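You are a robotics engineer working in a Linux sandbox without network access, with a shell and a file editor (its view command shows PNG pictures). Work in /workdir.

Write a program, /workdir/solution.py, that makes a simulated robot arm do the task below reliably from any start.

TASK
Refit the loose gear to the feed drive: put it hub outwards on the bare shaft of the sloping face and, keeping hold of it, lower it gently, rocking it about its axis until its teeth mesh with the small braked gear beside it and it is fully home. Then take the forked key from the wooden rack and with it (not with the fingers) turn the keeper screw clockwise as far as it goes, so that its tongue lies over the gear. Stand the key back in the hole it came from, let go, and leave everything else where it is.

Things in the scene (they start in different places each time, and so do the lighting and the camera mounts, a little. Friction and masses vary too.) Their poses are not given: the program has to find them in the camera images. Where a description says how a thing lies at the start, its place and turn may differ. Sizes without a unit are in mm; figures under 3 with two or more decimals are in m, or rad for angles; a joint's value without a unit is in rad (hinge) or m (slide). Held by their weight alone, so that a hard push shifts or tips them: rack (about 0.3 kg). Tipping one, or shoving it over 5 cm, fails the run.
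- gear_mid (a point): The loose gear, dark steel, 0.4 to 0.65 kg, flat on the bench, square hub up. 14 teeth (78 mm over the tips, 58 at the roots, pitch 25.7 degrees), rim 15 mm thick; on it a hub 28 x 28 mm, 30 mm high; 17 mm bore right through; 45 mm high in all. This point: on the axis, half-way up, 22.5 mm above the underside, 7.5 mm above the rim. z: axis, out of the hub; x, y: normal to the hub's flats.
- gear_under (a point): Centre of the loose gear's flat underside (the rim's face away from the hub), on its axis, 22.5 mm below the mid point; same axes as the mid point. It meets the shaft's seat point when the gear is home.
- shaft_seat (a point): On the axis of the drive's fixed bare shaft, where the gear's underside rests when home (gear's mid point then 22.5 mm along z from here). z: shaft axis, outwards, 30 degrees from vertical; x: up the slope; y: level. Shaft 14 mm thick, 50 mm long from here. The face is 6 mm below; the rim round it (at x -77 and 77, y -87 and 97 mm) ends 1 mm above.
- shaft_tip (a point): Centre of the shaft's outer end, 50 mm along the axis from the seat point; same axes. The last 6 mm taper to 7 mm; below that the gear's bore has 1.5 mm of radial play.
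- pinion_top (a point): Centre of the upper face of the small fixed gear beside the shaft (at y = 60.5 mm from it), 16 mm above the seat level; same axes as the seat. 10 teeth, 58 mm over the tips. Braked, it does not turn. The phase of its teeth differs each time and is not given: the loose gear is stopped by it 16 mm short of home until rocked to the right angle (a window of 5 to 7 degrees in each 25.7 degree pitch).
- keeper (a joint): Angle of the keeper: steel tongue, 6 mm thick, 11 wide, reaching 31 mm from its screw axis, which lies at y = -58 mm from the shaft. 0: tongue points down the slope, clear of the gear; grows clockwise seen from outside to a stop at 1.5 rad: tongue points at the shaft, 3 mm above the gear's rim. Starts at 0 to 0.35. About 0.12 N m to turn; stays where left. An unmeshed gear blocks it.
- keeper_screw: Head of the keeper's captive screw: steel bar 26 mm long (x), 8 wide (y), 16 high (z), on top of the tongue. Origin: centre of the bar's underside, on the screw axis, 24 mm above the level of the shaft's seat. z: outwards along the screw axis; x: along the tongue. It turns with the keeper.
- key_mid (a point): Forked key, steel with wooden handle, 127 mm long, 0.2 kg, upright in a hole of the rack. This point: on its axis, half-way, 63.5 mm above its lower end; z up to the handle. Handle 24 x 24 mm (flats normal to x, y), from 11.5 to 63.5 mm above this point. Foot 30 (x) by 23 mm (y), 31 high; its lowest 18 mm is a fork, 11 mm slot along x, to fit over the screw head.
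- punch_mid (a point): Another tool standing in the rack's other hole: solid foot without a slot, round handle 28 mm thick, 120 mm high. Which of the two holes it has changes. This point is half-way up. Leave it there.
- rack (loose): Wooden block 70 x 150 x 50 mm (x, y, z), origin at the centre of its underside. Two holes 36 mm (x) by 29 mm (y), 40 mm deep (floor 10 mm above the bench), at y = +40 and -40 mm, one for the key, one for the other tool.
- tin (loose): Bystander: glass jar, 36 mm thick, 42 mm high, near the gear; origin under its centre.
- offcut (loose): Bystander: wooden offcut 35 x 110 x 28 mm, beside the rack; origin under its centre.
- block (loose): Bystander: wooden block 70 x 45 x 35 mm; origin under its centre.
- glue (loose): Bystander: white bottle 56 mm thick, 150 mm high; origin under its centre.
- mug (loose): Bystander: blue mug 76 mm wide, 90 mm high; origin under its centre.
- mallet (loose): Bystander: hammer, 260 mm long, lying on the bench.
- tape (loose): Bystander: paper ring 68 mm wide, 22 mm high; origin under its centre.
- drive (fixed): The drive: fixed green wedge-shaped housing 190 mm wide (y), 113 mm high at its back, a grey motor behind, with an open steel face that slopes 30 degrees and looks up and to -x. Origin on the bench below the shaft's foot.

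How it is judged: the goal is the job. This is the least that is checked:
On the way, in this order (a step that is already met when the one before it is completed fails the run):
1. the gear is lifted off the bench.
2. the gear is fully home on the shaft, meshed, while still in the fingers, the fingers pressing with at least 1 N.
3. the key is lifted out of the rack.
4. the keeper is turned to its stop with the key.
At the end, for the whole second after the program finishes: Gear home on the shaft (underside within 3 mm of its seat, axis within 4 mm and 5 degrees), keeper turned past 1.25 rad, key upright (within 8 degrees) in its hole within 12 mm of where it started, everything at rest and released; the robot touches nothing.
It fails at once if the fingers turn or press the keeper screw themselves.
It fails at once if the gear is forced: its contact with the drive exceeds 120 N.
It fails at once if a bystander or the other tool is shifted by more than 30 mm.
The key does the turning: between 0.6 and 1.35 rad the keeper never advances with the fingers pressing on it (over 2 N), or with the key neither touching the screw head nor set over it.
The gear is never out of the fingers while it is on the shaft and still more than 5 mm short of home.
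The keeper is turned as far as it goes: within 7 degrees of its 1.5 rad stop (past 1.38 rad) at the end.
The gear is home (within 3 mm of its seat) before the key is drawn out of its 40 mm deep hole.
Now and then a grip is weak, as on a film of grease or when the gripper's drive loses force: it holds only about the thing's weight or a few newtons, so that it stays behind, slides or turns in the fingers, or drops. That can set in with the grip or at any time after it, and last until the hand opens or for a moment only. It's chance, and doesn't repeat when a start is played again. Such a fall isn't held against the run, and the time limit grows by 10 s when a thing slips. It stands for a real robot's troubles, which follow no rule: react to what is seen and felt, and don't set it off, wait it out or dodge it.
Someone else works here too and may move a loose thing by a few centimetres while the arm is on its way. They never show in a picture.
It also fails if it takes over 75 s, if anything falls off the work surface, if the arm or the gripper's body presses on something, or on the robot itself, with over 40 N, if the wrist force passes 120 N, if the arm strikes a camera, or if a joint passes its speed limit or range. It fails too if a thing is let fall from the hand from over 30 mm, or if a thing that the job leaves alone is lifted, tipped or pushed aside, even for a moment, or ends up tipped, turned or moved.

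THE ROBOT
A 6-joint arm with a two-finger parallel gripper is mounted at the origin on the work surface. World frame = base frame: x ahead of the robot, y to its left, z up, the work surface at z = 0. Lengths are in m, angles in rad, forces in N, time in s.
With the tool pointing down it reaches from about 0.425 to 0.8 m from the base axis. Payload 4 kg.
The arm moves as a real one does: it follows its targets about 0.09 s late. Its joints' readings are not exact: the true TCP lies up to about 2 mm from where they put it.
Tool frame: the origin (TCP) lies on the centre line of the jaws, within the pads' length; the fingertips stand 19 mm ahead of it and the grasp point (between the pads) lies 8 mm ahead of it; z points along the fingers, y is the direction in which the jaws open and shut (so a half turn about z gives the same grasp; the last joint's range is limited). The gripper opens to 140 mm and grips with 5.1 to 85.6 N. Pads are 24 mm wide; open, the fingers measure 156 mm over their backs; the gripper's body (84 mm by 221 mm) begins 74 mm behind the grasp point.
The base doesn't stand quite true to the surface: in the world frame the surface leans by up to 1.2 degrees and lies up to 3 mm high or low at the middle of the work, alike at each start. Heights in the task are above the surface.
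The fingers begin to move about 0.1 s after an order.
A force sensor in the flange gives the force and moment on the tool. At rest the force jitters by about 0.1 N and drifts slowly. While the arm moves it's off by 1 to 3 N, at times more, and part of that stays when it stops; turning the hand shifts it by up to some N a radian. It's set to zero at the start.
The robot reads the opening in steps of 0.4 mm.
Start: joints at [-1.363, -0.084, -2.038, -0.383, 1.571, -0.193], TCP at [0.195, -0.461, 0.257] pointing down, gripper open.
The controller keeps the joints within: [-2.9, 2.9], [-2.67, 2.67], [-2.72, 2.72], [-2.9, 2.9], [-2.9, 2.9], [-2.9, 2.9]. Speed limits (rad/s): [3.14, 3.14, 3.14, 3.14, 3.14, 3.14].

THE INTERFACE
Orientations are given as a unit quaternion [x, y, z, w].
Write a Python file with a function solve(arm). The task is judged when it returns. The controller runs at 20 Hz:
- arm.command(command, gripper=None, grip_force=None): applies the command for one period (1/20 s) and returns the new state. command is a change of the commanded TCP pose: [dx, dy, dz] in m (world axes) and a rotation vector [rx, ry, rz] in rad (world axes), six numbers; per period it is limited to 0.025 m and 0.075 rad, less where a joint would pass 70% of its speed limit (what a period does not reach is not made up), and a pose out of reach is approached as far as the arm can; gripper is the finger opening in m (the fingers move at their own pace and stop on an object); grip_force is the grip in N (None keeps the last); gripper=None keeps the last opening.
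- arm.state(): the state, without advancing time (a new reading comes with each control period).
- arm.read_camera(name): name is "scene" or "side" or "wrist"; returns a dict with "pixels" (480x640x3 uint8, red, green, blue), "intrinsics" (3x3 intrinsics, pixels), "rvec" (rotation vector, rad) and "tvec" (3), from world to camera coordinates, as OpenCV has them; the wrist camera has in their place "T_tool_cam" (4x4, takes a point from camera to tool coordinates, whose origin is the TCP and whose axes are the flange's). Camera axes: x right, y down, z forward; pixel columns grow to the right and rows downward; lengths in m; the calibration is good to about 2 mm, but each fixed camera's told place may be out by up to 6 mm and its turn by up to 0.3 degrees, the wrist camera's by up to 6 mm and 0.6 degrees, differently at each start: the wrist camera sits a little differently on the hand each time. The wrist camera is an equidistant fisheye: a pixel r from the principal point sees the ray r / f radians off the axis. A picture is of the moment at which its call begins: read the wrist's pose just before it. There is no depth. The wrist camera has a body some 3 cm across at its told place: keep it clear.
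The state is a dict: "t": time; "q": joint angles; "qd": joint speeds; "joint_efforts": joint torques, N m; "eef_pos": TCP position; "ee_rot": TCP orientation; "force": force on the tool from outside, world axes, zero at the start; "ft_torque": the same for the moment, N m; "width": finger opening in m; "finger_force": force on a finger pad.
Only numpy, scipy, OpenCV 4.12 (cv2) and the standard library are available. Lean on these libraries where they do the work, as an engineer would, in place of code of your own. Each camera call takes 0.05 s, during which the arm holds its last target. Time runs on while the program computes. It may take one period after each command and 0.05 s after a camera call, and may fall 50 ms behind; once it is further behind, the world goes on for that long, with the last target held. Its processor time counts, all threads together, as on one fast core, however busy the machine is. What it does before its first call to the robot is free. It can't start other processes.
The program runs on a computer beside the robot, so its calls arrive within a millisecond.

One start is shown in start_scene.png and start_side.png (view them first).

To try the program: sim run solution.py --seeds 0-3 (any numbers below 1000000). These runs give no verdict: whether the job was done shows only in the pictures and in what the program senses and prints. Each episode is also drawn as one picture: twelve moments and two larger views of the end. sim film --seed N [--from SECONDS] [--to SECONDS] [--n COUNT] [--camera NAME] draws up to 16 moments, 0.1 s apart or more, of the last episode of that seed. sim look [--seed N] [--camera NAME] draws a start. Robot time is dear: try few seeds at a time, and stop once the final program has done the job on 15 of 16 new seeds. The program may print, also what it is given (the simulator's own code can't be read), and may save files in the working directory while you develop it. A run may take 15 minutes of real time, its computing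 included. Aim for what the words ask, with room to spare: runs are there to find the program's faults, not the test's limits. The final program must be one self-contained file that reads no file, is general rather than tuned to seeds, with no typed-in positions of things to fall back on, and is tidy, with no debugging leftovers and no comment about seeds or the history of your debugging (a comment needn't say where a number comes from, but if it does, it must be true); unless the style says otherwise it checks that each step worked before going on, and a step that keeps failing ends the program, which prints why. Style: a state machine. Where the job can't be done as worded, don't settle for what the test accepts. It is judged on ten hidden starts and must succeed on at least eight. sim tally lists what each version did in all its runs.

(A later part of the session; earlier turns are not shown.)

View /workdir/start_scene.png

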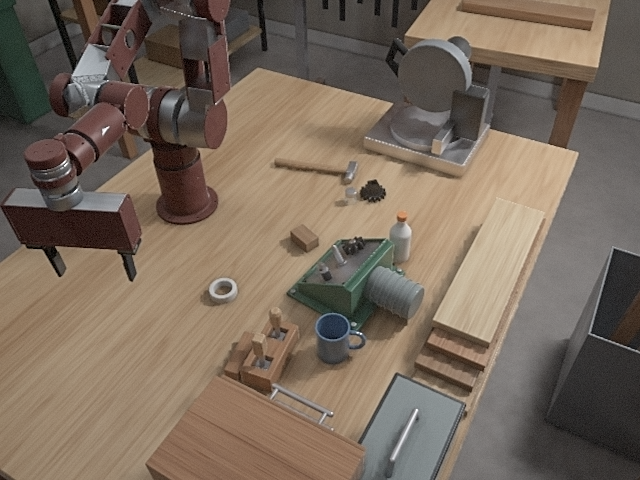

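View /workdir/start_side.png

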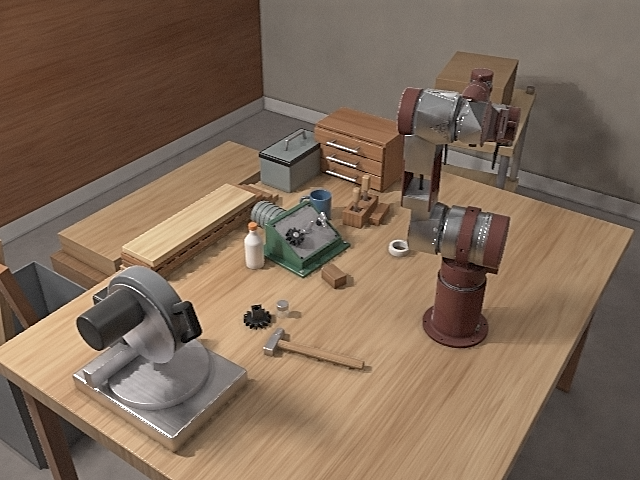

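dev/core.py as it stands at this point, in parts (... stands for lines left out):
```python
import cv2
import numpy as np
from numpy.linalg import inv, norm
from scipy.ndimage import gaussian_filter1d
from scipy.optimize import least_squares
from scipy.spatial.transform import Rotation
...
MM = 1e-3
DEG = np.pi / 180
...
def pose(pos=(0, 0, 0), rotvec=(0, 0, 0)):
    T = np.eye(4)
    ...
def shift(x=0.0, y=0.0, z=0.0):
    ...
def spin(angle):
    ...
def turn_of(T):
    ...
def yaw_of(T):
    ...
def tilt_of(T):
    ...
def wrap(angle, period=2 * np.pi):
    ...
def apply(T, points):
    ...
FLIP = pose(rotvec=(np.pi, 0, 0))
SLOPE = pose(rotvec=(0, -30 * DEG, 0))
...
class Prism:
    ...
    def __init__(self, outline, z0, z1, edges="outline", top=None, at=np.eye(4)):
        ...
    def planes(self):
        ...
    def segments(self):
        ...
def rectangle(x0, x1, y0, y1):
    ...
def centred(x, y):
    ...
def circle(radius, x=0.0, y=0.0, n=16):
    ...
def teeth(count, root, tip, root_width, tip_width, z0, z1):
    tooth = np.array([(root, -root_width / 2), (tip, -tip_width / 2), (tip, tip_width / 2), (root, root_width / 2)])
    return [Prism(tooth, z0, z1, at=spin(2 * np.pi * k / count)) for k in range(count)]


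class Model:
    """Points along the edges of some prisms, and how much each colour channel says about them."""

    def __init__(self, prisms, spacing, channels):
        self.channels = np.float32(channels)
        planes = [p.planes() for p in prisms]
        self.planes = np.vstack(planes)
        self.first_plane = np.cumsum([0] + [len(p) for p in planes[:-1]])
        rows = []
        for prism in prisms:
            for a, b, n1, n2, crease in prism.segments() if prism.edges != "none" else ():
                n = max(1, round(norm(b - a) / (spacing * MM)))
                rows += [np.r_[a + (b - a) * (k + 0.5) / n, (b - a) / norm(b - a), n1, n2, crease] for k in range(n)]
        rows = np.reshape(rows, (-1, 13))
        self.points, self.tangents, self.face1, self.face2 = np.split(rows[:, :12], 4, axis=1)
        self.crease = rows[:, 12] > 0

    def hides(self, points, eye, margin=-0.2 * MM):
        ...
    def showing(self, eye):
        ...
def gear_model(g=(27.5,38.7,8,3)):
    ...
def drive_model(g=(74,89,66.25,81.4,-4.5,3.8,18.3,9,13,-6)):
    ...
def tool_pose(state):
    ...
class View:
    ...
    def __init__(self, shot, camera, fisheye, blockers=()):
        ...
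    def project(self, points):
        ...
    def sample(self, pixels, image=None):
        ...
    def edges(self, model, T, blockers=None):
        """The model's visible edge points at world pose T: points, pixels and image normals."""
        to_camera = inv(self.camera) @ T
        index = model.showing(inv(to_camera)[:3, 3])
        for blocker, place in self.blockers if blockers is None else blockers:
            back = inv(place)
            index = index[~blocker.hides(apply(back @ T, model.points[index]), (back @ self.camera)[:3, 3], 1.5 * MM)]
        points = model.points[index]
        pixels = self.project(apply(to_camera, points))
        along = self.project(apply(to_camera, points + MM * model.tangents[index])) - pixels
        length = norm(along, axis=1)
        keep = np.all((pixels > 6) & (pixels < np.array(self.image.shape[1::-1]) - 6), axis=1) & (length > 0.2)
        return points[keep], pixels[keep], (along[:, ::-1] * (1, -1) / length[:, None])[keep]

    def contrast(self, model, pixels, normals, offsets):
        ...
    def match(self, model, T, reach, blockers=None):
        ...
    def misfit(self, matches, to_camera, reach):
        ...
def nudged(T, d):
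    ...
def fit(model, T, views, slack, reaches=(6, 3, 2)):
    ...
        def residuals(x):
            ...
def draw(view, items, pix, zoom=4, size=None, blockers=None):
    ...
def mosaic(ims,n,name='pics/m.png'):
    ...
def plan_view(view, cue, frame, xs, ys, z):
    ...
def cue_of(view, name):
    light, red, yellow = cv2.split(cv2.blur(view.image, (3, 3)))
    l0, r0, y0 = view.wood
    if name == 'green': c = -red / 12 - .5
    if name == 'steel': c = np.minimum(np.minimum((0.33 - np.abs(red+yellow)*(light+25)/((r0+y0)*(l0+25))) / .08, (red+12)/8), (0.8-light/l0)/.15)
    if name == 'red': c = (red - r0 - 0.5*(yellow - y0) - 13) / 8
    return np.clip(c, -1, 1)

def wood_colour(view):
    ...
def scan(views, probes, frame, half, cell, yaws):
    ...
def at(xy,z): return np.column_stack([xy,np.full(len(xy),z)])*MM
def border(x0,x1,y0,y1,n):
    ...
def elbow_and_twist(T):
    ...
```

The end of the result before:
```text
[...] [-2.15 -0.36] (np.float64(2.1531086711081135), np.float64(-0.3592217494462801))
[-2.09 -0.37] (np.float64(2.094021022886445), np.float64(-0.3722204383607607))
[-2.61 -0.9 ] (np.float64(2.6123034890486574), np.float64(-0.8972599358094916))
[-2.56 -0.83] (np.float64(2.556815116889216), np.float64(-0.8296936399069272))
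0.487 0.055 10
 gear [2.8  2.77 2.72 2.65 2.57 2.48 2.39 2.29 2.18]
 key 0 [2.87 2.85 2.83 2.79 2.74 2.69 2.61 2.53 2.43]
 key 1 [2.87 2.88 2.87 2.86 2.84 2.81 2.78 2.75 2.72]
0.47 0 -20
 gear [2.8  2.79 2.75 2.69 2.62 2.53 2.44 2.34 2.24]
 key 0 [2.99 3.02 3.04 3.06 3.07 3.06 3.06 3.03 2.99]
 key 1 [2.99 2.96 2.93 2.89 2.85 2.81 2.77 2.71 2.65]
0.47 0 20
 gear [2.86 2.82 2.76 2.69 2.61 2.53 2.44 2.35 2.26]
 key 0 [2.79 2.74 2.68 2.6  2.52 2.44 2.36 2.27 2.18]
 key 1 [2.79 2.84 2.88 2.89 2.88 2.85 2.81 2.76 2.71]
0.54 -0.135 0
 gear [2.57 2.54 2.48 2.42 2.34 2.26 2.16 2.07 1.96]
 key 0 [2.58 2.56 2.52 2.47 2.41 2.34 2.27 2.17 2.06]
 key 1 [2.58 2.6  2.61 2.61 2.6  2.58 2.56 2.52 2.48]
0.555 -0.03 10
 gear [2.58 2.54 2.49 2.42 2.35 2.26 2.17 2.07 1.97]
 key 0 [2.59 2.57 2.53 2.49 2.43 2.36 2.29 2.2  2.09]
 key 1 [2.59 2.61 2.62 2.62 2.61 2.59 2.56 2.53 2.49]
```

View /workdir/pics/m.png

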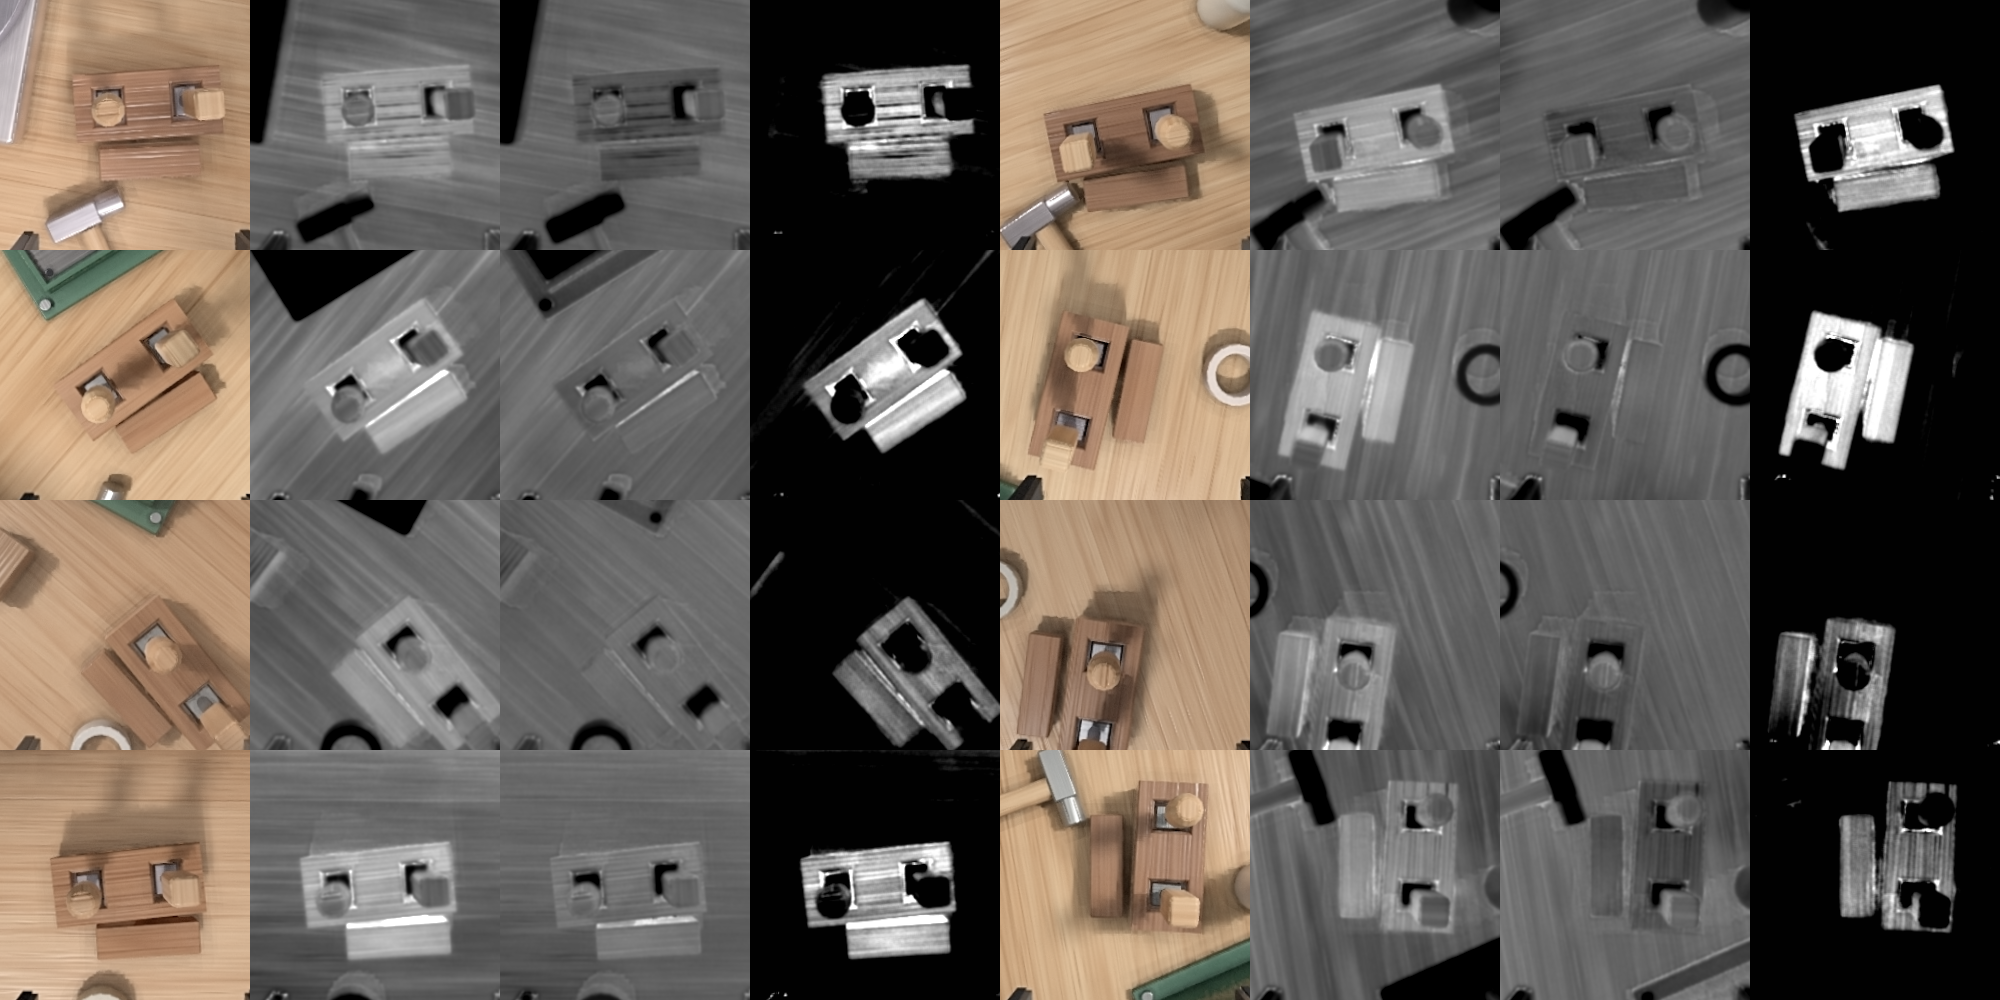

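```bash
cd /workdir; python3 - <<'E'
s=open('dev/core.py').read()
s=s.replace("def __init__(self, prisms, spacing, channels):","def __init__(self, prisms, spacing, channels, keep=None):")
s=s.replace("        rows = np.reshape(rows, (-1, 13))\n","        rows = np.reshape(rows, (-1, 13))\n        if keep:\n            rows = rows[keep(*rows[:, :3].T / MM)]\n")
s=s.replace("        return points[keep], pixels","        self.last=index[keep]\n        return points[keep], pixels")
s=s.replace("c = (red - r0 - 0.5*(yellow - y0) - 13) / 8","c = (red - r0 - 0.3*(yellow - y0) - 9) / 5")
open('dev/core.py','w').write(s)
E
cat > dev/ba.py <<'E'
import sys; sys.path.insert(0,'dev')
from core import *; import pickle,time,glob
np.set_printoptions(precision=2,suppress=True,linewidth=200)
def finger(g): return Model([Prism(rectangle(-g[0],g[0],g[1],3),g[2],g[3]),Prism(rectangle(-g[4],g[4],3,g[5]),-58,19,top=rectangle(-g[6],g[6],3,g[7]))],3,(1,.3,.3),keep=lambda x,y,z:(z>-54)&((np.abs(y-3)>.05)|(z>18)))
def body(g): return Model([Prism(rectangle(-42,g[0],-110,110),-150,g[1])],6,(1,1,.3),keep=lambda x,y,z:(np.abs(y)<75)&(x>0)&(z>-100))
def rim(g):
    a,b,z=g[0],g[1],g[2]
    return Model([Prism(r,z,g[3]) for r in (rectangle(a,80,-90,100),rectangle(-80,-a,-90,100),rectangle(-80,80,-90,5-b),rectangle(-80,80,5+b,100))],6,(0.1,1,.3),keep=lambda x,y,z:((np.abs(x)<77)&(np.abs(y-5)<82))|((np.abs(x)<67)&(np.abs(y-5)<92)))
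def fit_(g):
    P=[Prism(circle(g[3],sx*g[0],5+sy*g[1],8),-6,g[2]) for sx in(-1,1) for sy in (-1,1)]
    P+=[Prism(circle(g[5],0,60.5),16,g[4]),Prism(circle(g[6]),-6,0),Prism(circle(7),0,44),Prism(circle(7),44,50,top=circle(3.5))]
    P+=[Prism(circle(g[7],0,60.5,20),0,16)]
    return Model(P,4,(1,0,0))
fs=[finger,body,rim,fit_]
g0=[np.array(a,float) for a in ([11,0,-32.5,17,12,11.6,11.5,7.3],[42,-66],[74,89,-6,1],[66.25,81.4,-4.5,3.8,18.3,9,13,18])]
gs=[np.array(a,float) for a in ([1,.5,1,1,1,1,.5,1],[3,2],[1,1,1,.1],[1,1,1,1,1,1,1,1])]
S=[]
for f in sorted(glob.glob('data/s_*')):
    pics,D,G,R=pickle.load(open(f,'rb'))
    W=[(t,s,c) for n,t,s,c in pics if n=='wrist']
    S.append(dict(W=W,M=W[0][2]['T_tool_cam'].copy(),M0=W[0][2]['T_tool_cam'],D=D@SEAT,V=[View(c,None,True) for t,s,c in W]))
def places(s): return [shift(y=s['width']/2),spin(np.pi)@shift(y=s['width']/2)]
def gather(e,Ms,reach,drive=True):
    out=[]
    for k,(v,(t,s,c)) in enumerate(zip(e['V'],e['W'])):
        tool=tool_pose(s); v.camera=tool@e['M']; v.blockers=[(Ms[0],tool@p) for p in places(s)]+[(Ms[1],tool)]
        if t in('start','survey','gear','rack','drive2'):
            for p in places(s): m=v.match(Ms[0],tool@p,reach,v.blockers[2:]); out.append((k,0,p,m,v.last))
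            m=v.match(Ms[1],tool,reach,[]); out.append((k,1,np.eye(4),m,v.last))
        if drive and t in('survey','drive','drive2'):
            for j in (2,3): m=v.match(Ms[j],e['D'],reach); out.append((k,j,inv(tool),m,v.last))
    return out
def resid(e,obs,x,reach,dP=None,wd=1):
    Mi=inv(nudged(e['M'],x[:6]*MM));D=nudged(e['D'],x[6:12]*MM);r=[]
    for k,j,p,m,idx in obs:
        if dP is not None: m=(m[0]+dP[j][idx],)+m[1:]
        r.append(e['V'][k].misfit(m,Mi@p@D if j>1 else Mi@p,reach)*(wd if j>1 else 1))
    d=inv(e['M0'])@inv(Mi)
    return np.concatenate(r+[d[:3,3]/.004,turn_of(d)/.006])
Ms=[f(g) for f,g in zip(fs,g0)]
for e in S:
    for reach in (14,8,4):
        obs=gather(e,Ms,reach,False); x=least_squares(lambda x:resid(e,obs,np.r_[x,np.zeros(6)],reach),np.zeros(6),max_nfev=8).x; e['M']=nudged(e['M'],x*MM)
    gather(e,Ms,2,False); e['D']=fit(Ms[2],e['D'],e['V'][1:4],[.01,.01,.005,.02,.02,.1],(12,6,3))
g=[a.copy() for a in g0]
for reach in (3,2,2,1.5):
    Ms=[f(a) for f,a in zip(fs,g)]
    J=[np.stack([(f(a+1e-4*np.eye(len(a))[i]).points-M.points)/1e-4 for i in range(len(a))],-1) for f,a,M in zip(fs,g,Ms)]
    O=[gather(e,Ms,reach) for e in S]; cut=np.cumsum([len(a) for a in g]); n=cut[-1]
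    def res(x):
        dg=np.split(x[:n],cut[:-1]);dP=[j@d for j,d in zip(J,dg)]
        return np.concatenate([resid(e,o,x[n+12*i:n+12*i+12],reach,dP) for i,(e,o) in enumerate(zip(S,O))]+[(a+d-b)/s*3 for a,d,b,s in zip(g,dg,g0,gs)])
    r=least_squares(res,np.zeros(n+12*len(S)),max_nfev=5);x=r.x
    g=[a+d for a,d in zip(g,np.split(x[:n],cut[:-1]))];print(r.cost,len(r.fun),*g)
    for i,e in enumerate(S): e['M']=nudged(e['M'],x[n+12*i:][:6]*MM);e['D']=nudged(e['D'],x[n+12*i+6:][:6]*MM)
Ms=[f(a) for f,a in zip(fs,g)];o=[]
for e in S:
    obs=gather(e,Ms,2);d=e['M']@inv(e['M0']);dd=inv(e['M0'])@e['M']
    print('mount',dd[:3,3]*1000,turn_of(dd)*1000,'drive',e['D'][:3,3]*1000,(e['D']@inv(SLOPE))[:2,2]*1000)
    for name,ob in(('fing',[a for a in obs if a[1]<2]),('multi',[a for a in obs if a[1]>1])):
        x=least_squares(lambda x:resid(e,ob,x,2),np.zeros(12),max_nfev=8).x; d=nudged(e['M'],x[:6]*MM)@inv(e['M']); print('    ',name,d[:3,3]*1000,turn_of(d)*1000)
    for k in (1,2,3):
        T=fit(Ms[2],e['D'],[e['V'][k]],[.01,.01,.005,.02,.02,.1],(2,2));d=inv(e['D'])@T;print('        view',k,d[:3,3]*1000,turn_of(d)*1000)
for e in S[:3]:
    t,s,c=e['W'][4];tool=tool_pose(s)
    o+=[draw(e['V'][4],[(Ms[0],tool@p) for p in places(s)],c['pixels'],blockers=[(Ms[1],tool)]),draw(e['V'][4],[(Ms[1],tool)],c['pixels'],blockers=[]),draw(e['V'][2],[(Ms[2],e['D']),(Ms[3],e['D'])],e['W'][2][2]['pixels'])]
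mosaic(o,3);pickle.dump([(e['M'],e['D']) for e in S],open('data/ba.pkl','wb'))
E
time OMP_NUM_THREADS=2 python3 dev/ba.py
```

View /workdir/pics/m.png

```text
Traceback (most recent call last):
  File "/workdir/dev/ba.py", line 48, in <module>
    J=[np.stack([(f(a+1e-4*np.eye(len(a))[i]).points-M.points)/1e-4 for i in range(len(a))],-1) for f,a,M in zip(fs,g,Ms)]
                  ~~~~~~~~~~~~~~~~~~~~~~~~~~~~~~~~~~^~~~~~~~~
ValueError: operands could not be broadcast together with shapes (120,3) (118,3) 

real	0m6.791s
user	0m3.351s
sys	0m2.287s
```

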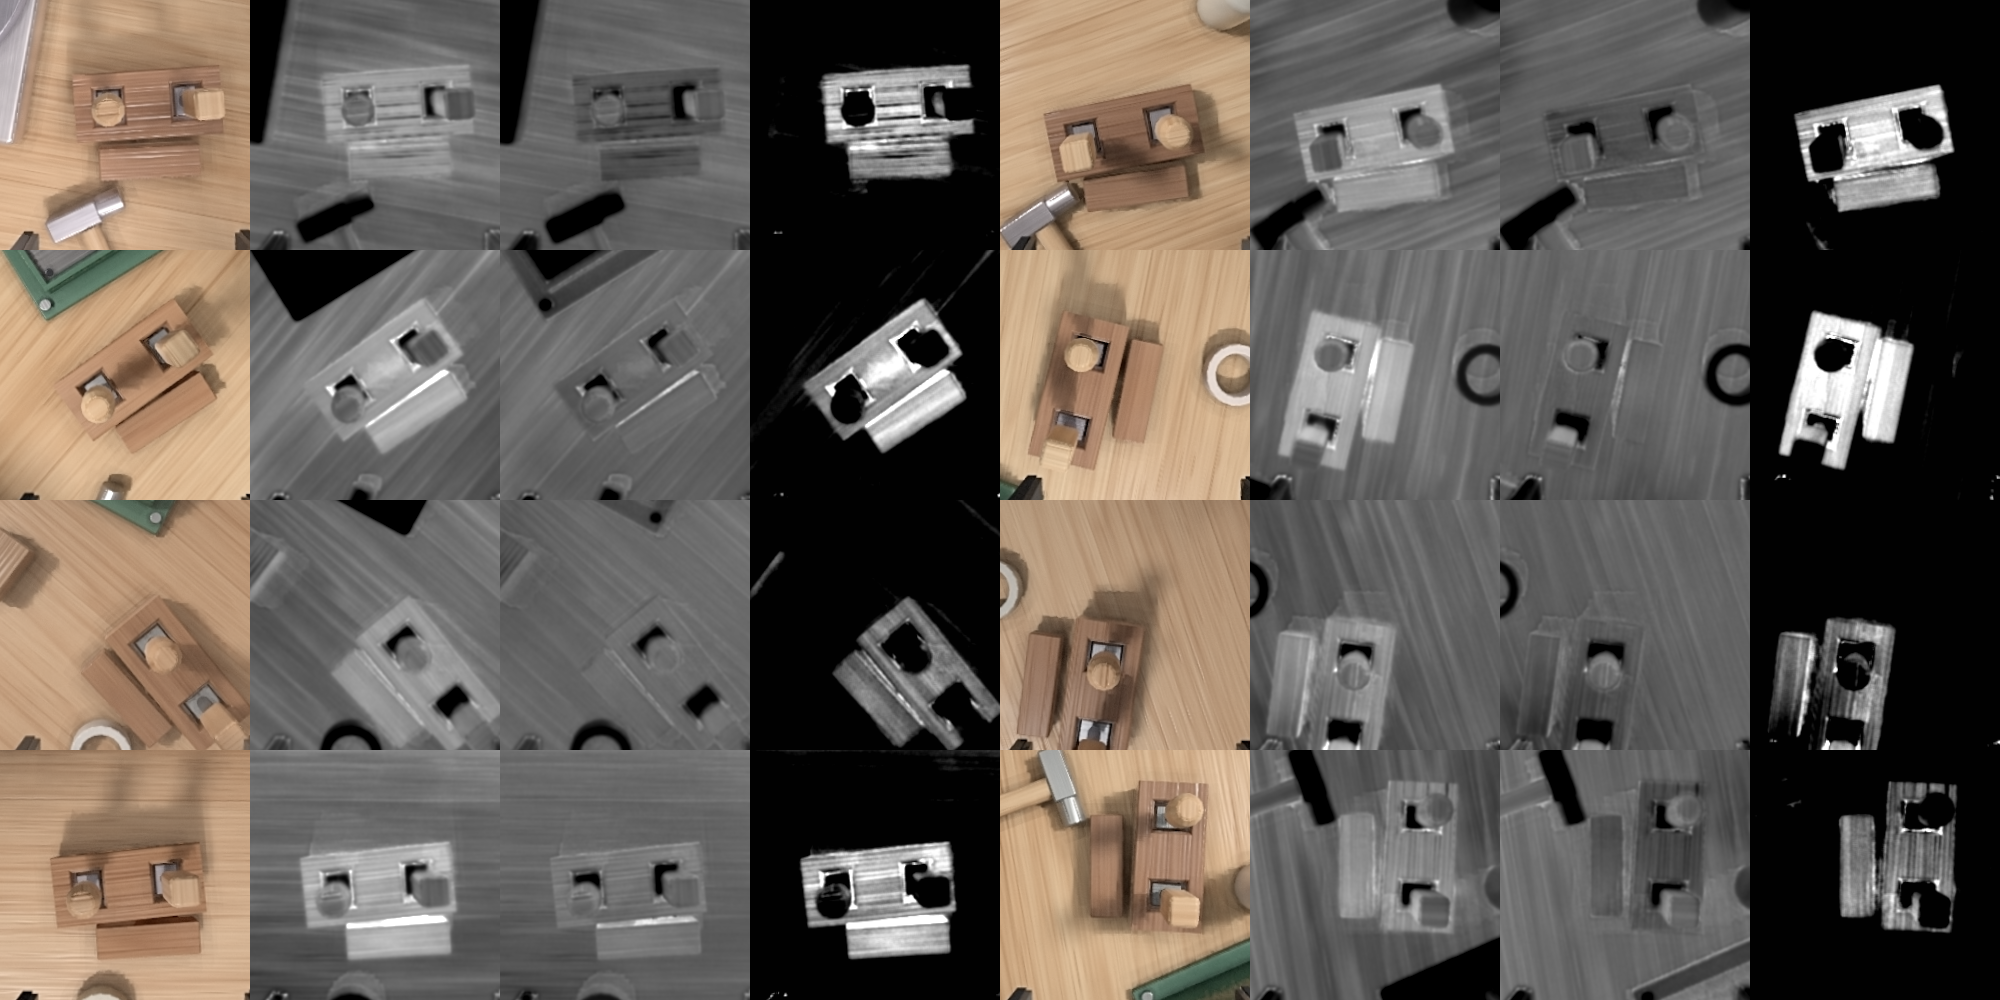

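```bash
cd /workdir; sed -i 's/g=\[a.copy() for a in g0\]/g=[a+.0137*np.arange(1,len(a)+1)**.5 for a in g0]/' dev/ba.py; rm pics/m.png; time OMP_NUM_THREADS=2 python3 dev/ba.py
```

View /workdir/pics/m.png

```text
846.2808472792113 5752 [ 11.12  -0.13 -32.5   17.25  12.14  11.72  11.69   7.53] [ 42.29 -66.21] [73.76 89.26 -5.96  0.99] [66.28 81.27 -4.23  4.06 18.49  8.89 12.79 17.89]
470.61624216743616 5806 [ 11.11  -0.12 -32.5   17.23  12.09  11.68  11.7    7.59] [ 42.21 -66.19] [73.6  89.39 -5.98  0.99] [66.25 81.29 -4.24  4.17 18.53  8.89 12.72 17.86]
441.64141697753234 5813 [ 11.13  -0.12 -32.5   17.24  12.07  11.65  11.72   7.55] [ 42.14 -66.15] [73.47 89.4  -6.    0.99] [66.15 81.26 -4.26  4.17 18.53  8.89 12.7  17.87]
308.5683583566376 5817 [ 11.11  -0.11 -32.5   17.21  12.06  11.63  11.7    7.57] [ 42.  -66.1] [73.39 89.44 -6.04  1.  ] [66.09 81.28 -4.33  4.19 18.49  8.88 12.72 17.89]
mount [-0.63 -1.37 -2.11] [-19.24   7.32   4.63] drive [615.72   4.07  83.94] [-47.14  14.9 ]
     fing [ 0.07  0.13 -0.13] [5.89 1.27 2.1 ]
     multi [-2.25  1.58  4.01] [ 5.7  14.71 -1.26]
        view 1 [ 1.19 -3.31  2.12] [-6.64 -0.97  3.98]
        view 2 [-0.1   0.33  1.57] [-0.39 16.14 -2.02]
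        view 3 [ 0.34  0.21 -5.28] [ 3.73 -3.43 -4.87]
mount [1.51 1.19 3.16] [ 8.34 -1.99  2.1 ] drive [ 535.54 -135.62   77.38] [-17.85 -11.14]
     fing [-0.12 -0.37  0.25] [-3.03 -0.83 -0.86]
     multi [ 1.34  0.96 -1.09] [ 4.49 -7.77 -3.75]
        view 1 [-2.33 -2.83 -3.9 ] [-1.98 16.44 -2.25]
        view 2 [-0.24  0.16 -0.89] [-0.1   5.63 -1.08]
        view 3 [ 0.51  0.21 -1.7 ] [-1.21 -0.05 -3.66]
mount [3.21 1.61 1.52] [ 7.55 -3.15 -8.73] drive [572.64  93.73  74.51] [-18.08   2.85]
     fing [ 0.07 -0.55 -1.31] [-2.81 -6.8  -0.36]
     multi [0.78 0.85 0.62] [ 5.33 -3.26 -0.52]
        view 1 [1.47 0.14 0.69] [-3.09 11.32 -0.35]
        view 2 [0.04 0.29 1.1 ] [ 0.17  0.02 -1.56]
        view 3 [ 0.02  0.07 -0.49] [-0.03  0.27 -0.98]
mount [-2.09 -0.58  0.84] [-28.02   6.2   -4.5 ] drive [607.85  19.59  79.17] [67.83 32.04]
     fing [-0.04  0.16 -0.14] [5.76 4.65 1.99]
     multi [-1.39  2.08  5.29] [ 5.8  22.13  4.45]
        view 1 [-3.78 -1.13 -5.64] [ 15.8  -18.97  -6.3 ]
        view 2 [-0.52  1.27 -3.22] [ -0.08 -21.93 -17.49]
        view 3 [1.63 3.47 0.88] [ -2.6    1.91 -25.97]
mount [-1.73  0.25  3.25] [-0.78 -1.35 -7.43] drive [616.29 -17.82  77.58] [-6.64  5.19]
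     fing [ 0.25 -0.03 -0.49] [-1.41  1.31  6.99]
     multi [-0.03  0.58  0.32] [ 2.26 -1.17 -3.67]
        view 1 [ 0.81 -0.5   0.22] [ 5.28 12.12 -1.09]
        view 2 [-0.1   0.67  0.45] [-0.01  1.29 -1.8 ]
        view 3 [ 0.07 -0.11 -1.19] [-1.81  0.12  0.14]
mount [ 4.24 -0.37  1.57] [ 6.96 -9.05 -5.51] drive [481.    58.69  76.59] [ 3.79 -1.89]
     fing [-0.01 -0.24  0.07] [-9.36 -0.23 -2.54]
     multi [ 0.49 -0.85 -1.61] [-3.6  -6.11 -4.72]
        view 1 [ 0.65  0.01 -0.07] [-3.16  7.68  3.66]
        view 2 [0.64 0.34 1.28] [ 0.9  -0.57 -2.85]
        view 3 [-0.11  0.16 -0.51] [ 0.23 -0.24 -0.87]
mount [-0.48  2.61  5.75] [13.55 -0.74 -8.49] drive [592.55 -12.47  78.01] [-16.07  -1.34]
     fing [ 2.61  0.5  -6.61] [ 0.36 -2.   -0.91]
     multi [ 2.32  0.25 -1.69] [  0.77 -13.66   1.81]
        view 1 [1.26 0.15 1.03] [ 1.13 11.99 -0.99]
        view 2 [-0.25 -0.15  0.32] [-0.05  2.16 -0.29]
        view 3 [-0.03  0.11 -0.67] [-2.94 -0.16  0.08]
mount [3.3  0.54 1.96] [ 7.47 -5.42  0.66] drive [553.47 -34.25  77.42] [-16.08   0.41]
     fing [-0.21 -0.17  0.11] [-6.57 -4.03  1.85]
     multi [ 1.   -0.08 -0.33] [-0.01 -6.42 -8.82]
        view 1 [-0.12 -0.76 -0.45] [-5.78  1.23  3.5 ]
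        view 2 [-0.18  0.28  0.38] [-0.02  8.32 -1.36]
        view 3 [ 0.26  0.44 -1.26] [-1.43  0.39 -2.39]

real	0m27.828s
user	0m32.616s
sys	0m2.084s
```

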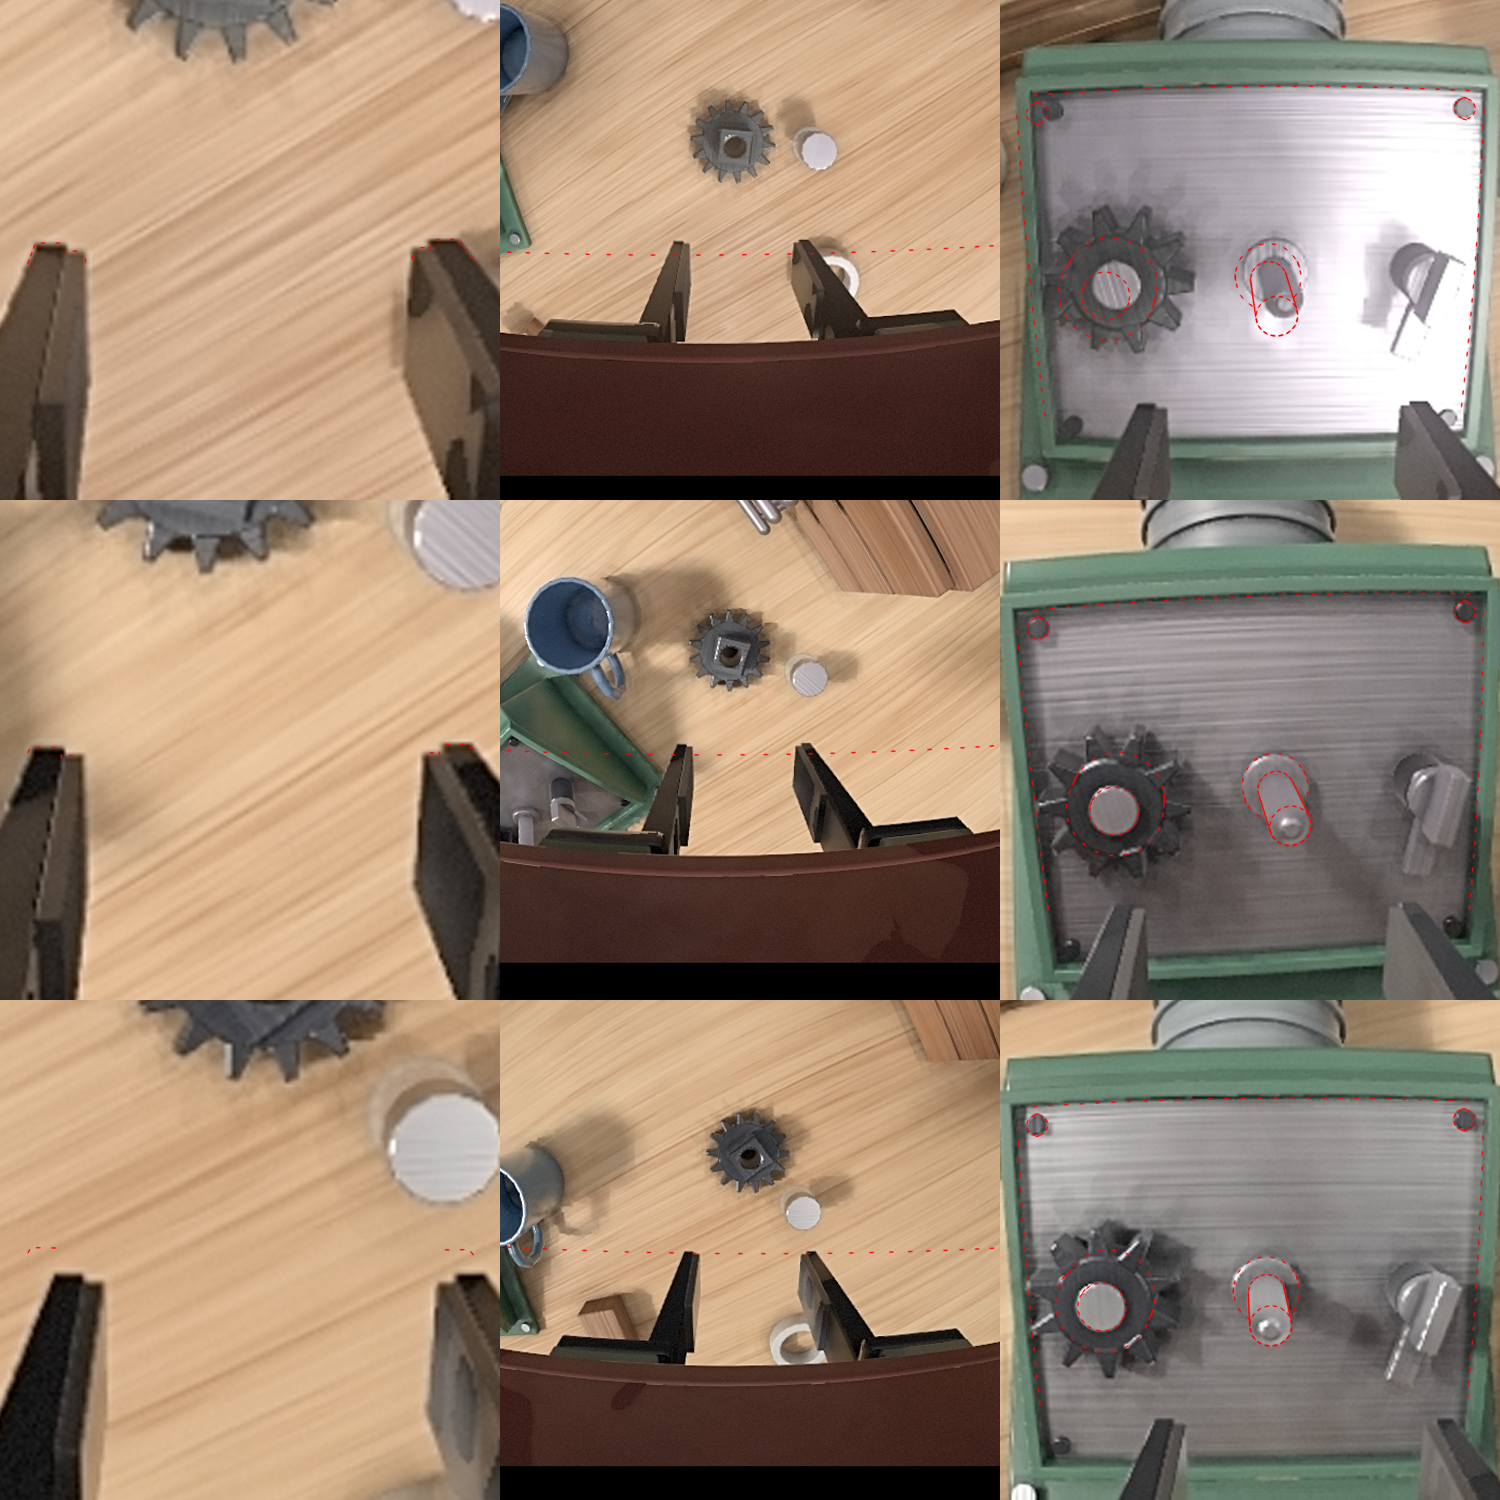

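```bash
cd /workdir; sed -i 's/\[42,-66\]/[26,-90]/; s/\[3,2\]/[10,10]/; s/(z>-100)/(z>-120)/' dev/ba.py; sed -i 's/for reach in (14,8,4):/for reach in (16,10,6,4):/' dev/ba.py
python3 - <<'E'
s=open('/workdir/dev/ba.py').read()
s=s.replace("obs=gather(e,Ms,reach,False); x","obs=[a for a in gather(e,Ms,reach,False) if a[1]==0]; x").replace("for reach in (3,2,2,1.5):","for reach in (6,4,3,2,2,1.5):")
open('/workdir/dev/ba.py','w').write(s)
E
rm pics/m.png; time OMP_NUM_THREADS=2 python3 dev/ba.py
```

View /workdir/pics/m.png

```text
2489.1584953685865 11164 [ 11.17  -0.09 -32.17  17.61  11.94  12.06  11.91   7.52] [ 25.53 -86.38] [73.54 89.18 -5.21  0.98] [66.45 81.36 -3.33  4.2  18.43  8.85 12.65 17.79]
1318.7073156321912 11172 [ 11.15  -0.1  -32.14  17.61  11.92  12.09  11.92   7.52] [ 24.69 -85.15] [73.48 89.22 -5.38  0.98] [66.39 81.34 -3.35  4.23 18.48  8.86 12.65 17.73]
895.2874713463202 11174 [ 11.14  -0.11 -32.18  17.56  11.93  12.1   11.91   7.53] [ 24.61 -85.04] [73.42 89.26 -5.59  0.99] [66.29 81.3  -3.67  4.22 18.47  8.86 12.65 17.66]
583.4153881544426 11172 [ 11.13  -0.1  -32.25  17.49  11.95  12.12  11.89   7.54] [ 24.98 -85.53] [73.36 89.29 -5.79  0.99] [66.19 81.29 -4.02  4.22 18.44  8.87 12.67 17.59]
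568.8273845029082 11177 [ 11.13  -0.1  -32.25  17.48  11.97  12.12  11.89   7.55] [ 25.12 -85.69] [73.31 89.32 -5.92  0.99] [66.13 81.28 -4.04  4.22 18.44  8.88 12.7  17.49]
431.5846675512232 11179 [ 11.12  -0.1  -32.32  17.4   11.98  12.13  11.86   7.56] [ 25.57 -86.32] [73.26 89.33 -6.02  1.  ] [66.09 81.26 -4.15  4.24 18.4   8.9  12.75 17.39]
mount [ 0.69  3.56 -3.2 ] [6.99 0.6  5.27] drive [621.88  -1.06  78.65] [-5.18  1.84]
     fing [-0.02  0.03 -0.17] [-0.26 -1.3   0.62]
     multi [-0.24  0.28 -0.68] [ 1.68 -1.72 -9.46]
        view 1 [ 0.2  -0.73 -0.44] [-3.27  7.02  2.05]
        view 2 [-0.17  0.26  0.47] [ 4.02 -3.32 -2.39]
        view 3 [-0.03 -0.03  0.41] [-3.48 -5.01 -2.58]
mount [-0.    0.8   3.36] [6.84 4.07 1.62] drive [ 535.67 -135.86   77.22] [-13.09  -4.73]
     fing [-0.02 -0.   -0.03] [-0.43 -0.42 -0.04]
     multi [ 0.91  1.29 -0.56] [ 9.36 -4.48 -2.11]
        view 1 [-1.71 -2.83 -2.79] [-1.4  13.11  2.3 ]
        view 2 [-0.17  0.27 -0.83] [-3.97 -3.97  0.87]
        view 3 [ 0.06  0.41 -1.36] [ 3.46  0.1  -3.37]
mount [ 0.04 -3.29 -1.08] [ 3.89 -2.95 -5.92] drive [576.85  95.67  77.75] [-13.72  -3.38]
     fing [ 0.    0.01 -0.04] [ 0.01 -0.21  0.42]
     multi [-0.11  0.79  0.72] [ 3.51 -0.66 -1.21]
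        view 1 [ 0.41  0.82 -0.74] [-8.12  9.38  2.14]
        view 2 [0.06 0.05 1.29] [  0.6  -10.24  -0.72]
        view 3 [0.11 0.12 0.1 ] [-2.04  1.08 -1.79]
mount [-1.02  5.31 -0.25] [ 2.96  0.76 -4.81] drive [612.05  19.35  78.42] [-6.93 -1.27]
     fing [-0.01  0.01 -0.08] [-0.14 -0.64  0.32]
     multi [-0.22  0.97 -0.04] [ 6.03  0.18 -4.4 ]
        view 1 [ 0.01 -0.39 -1.66] [-6.83 16.    5.88]
        view 2 [-0.02  0.17  0.2 ] [-1.17  0.44  0.61]
        view 3 [0.22 0.76 0.08] [-6.99  8.24 -1.63]
mount [-1.5  -0.62  2.62] [-3.13 -1.46 -0.08] drive [613.94 -19.3   82.26] [-62.47 -19.08]
     fing [-0.    0.01 -0.02] [ 0.12 -0.12  0.38]
     multi [-0.38  0.57  0.79] [ 3.54  1.85 -9.42]
        view 1 [-0.92 -0.97 -3.85] [ 4.93 39.88  5.4 ]
        view 2 [-0.2   1.09 -3.3 ] [ 0.18 34.    7.27]
        view 3 [-0.74  0.29 -1.92] [5.81 0.18 2.76]
mount [ 3.29 -0.82  1.62] [ 5.24 -4.77 -6.11] drive [480.38  58.19  76.98] [-1.55  0.73]
     fing [0.   0.01 0.03] [-1.05  0.28  0.02]
     multi [-0.03 -0.11 -0.88] [ 0.39 -2.32 -5.95]
        view 1 [ 0.97 -0.29 -0.28] [-2.81 14.76  5.44]
        view 2 [1.18 0.31 1.07] [ 0.3   6.6  -2.24]
        view 3 [ 0.    0.08 -0.02] [-0.93 -2.31 -0.54]
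mount [-1.32 -0.21  4.88] [6.87 1.84 2.73] drive [593.12 -13.42  78.48] [-3.95 -1.21]
     fing [ 0.    0.04 -0.04] [-0.44 -0.22  0.75]
     multi [-0.09  0.44 -0.27] [ 2.44 -3.76 -8.9 ]
        view 1 [ 1.   -0.52  1.11] [-1.39  7.42  2.35]
        view 2 [-0.01  0.6   0.91] [-1.83 -6.19 -0.6 ]
        view 3 [-0.01  0.15 -0.05] [ 0.46 -3.7  -1.94]
mount [3.06 1.02 2.03] [ 9.76 -3.5   5.18] drive [553.63 -34.59  77.49] [-13.46  -1.48]
     fing [-0.    0.    0.02] [-0.86  0.06 -0.18]
     multi [ 0.82  0.2  -0.09] [  4.08  -7.01 -11.62]
        view 1 [ 0.13 -1.32  0.07] [-9.04 -1.61  6.44]
        view 2 [0.03 0.23 0.24] [-3.19 -7.7   0.08]
        view 3 [ 0.05  0.45 -0.85] [ 2.96  4.08 -0.62]

real	0m49.028s
user	0m57.874s
sys	0m3.797s
```

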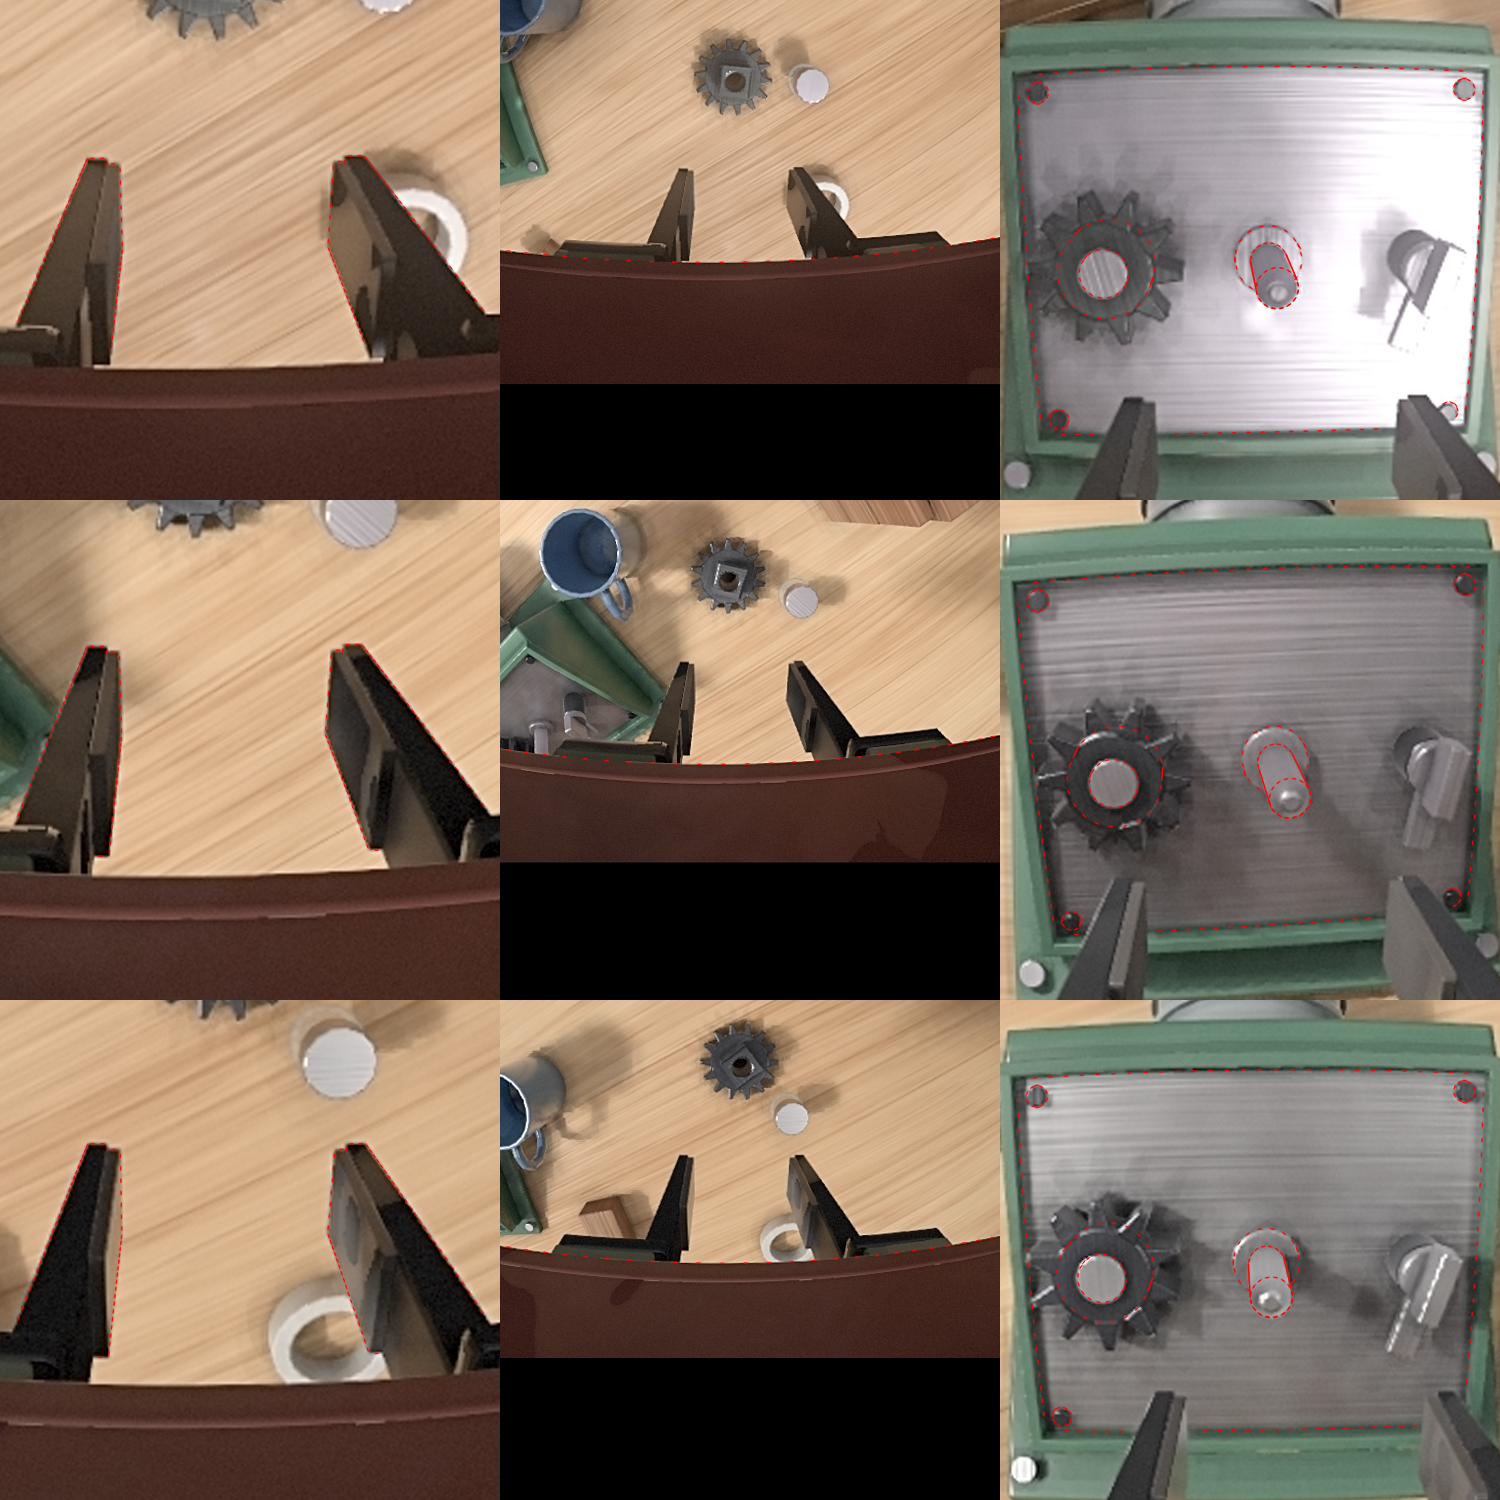

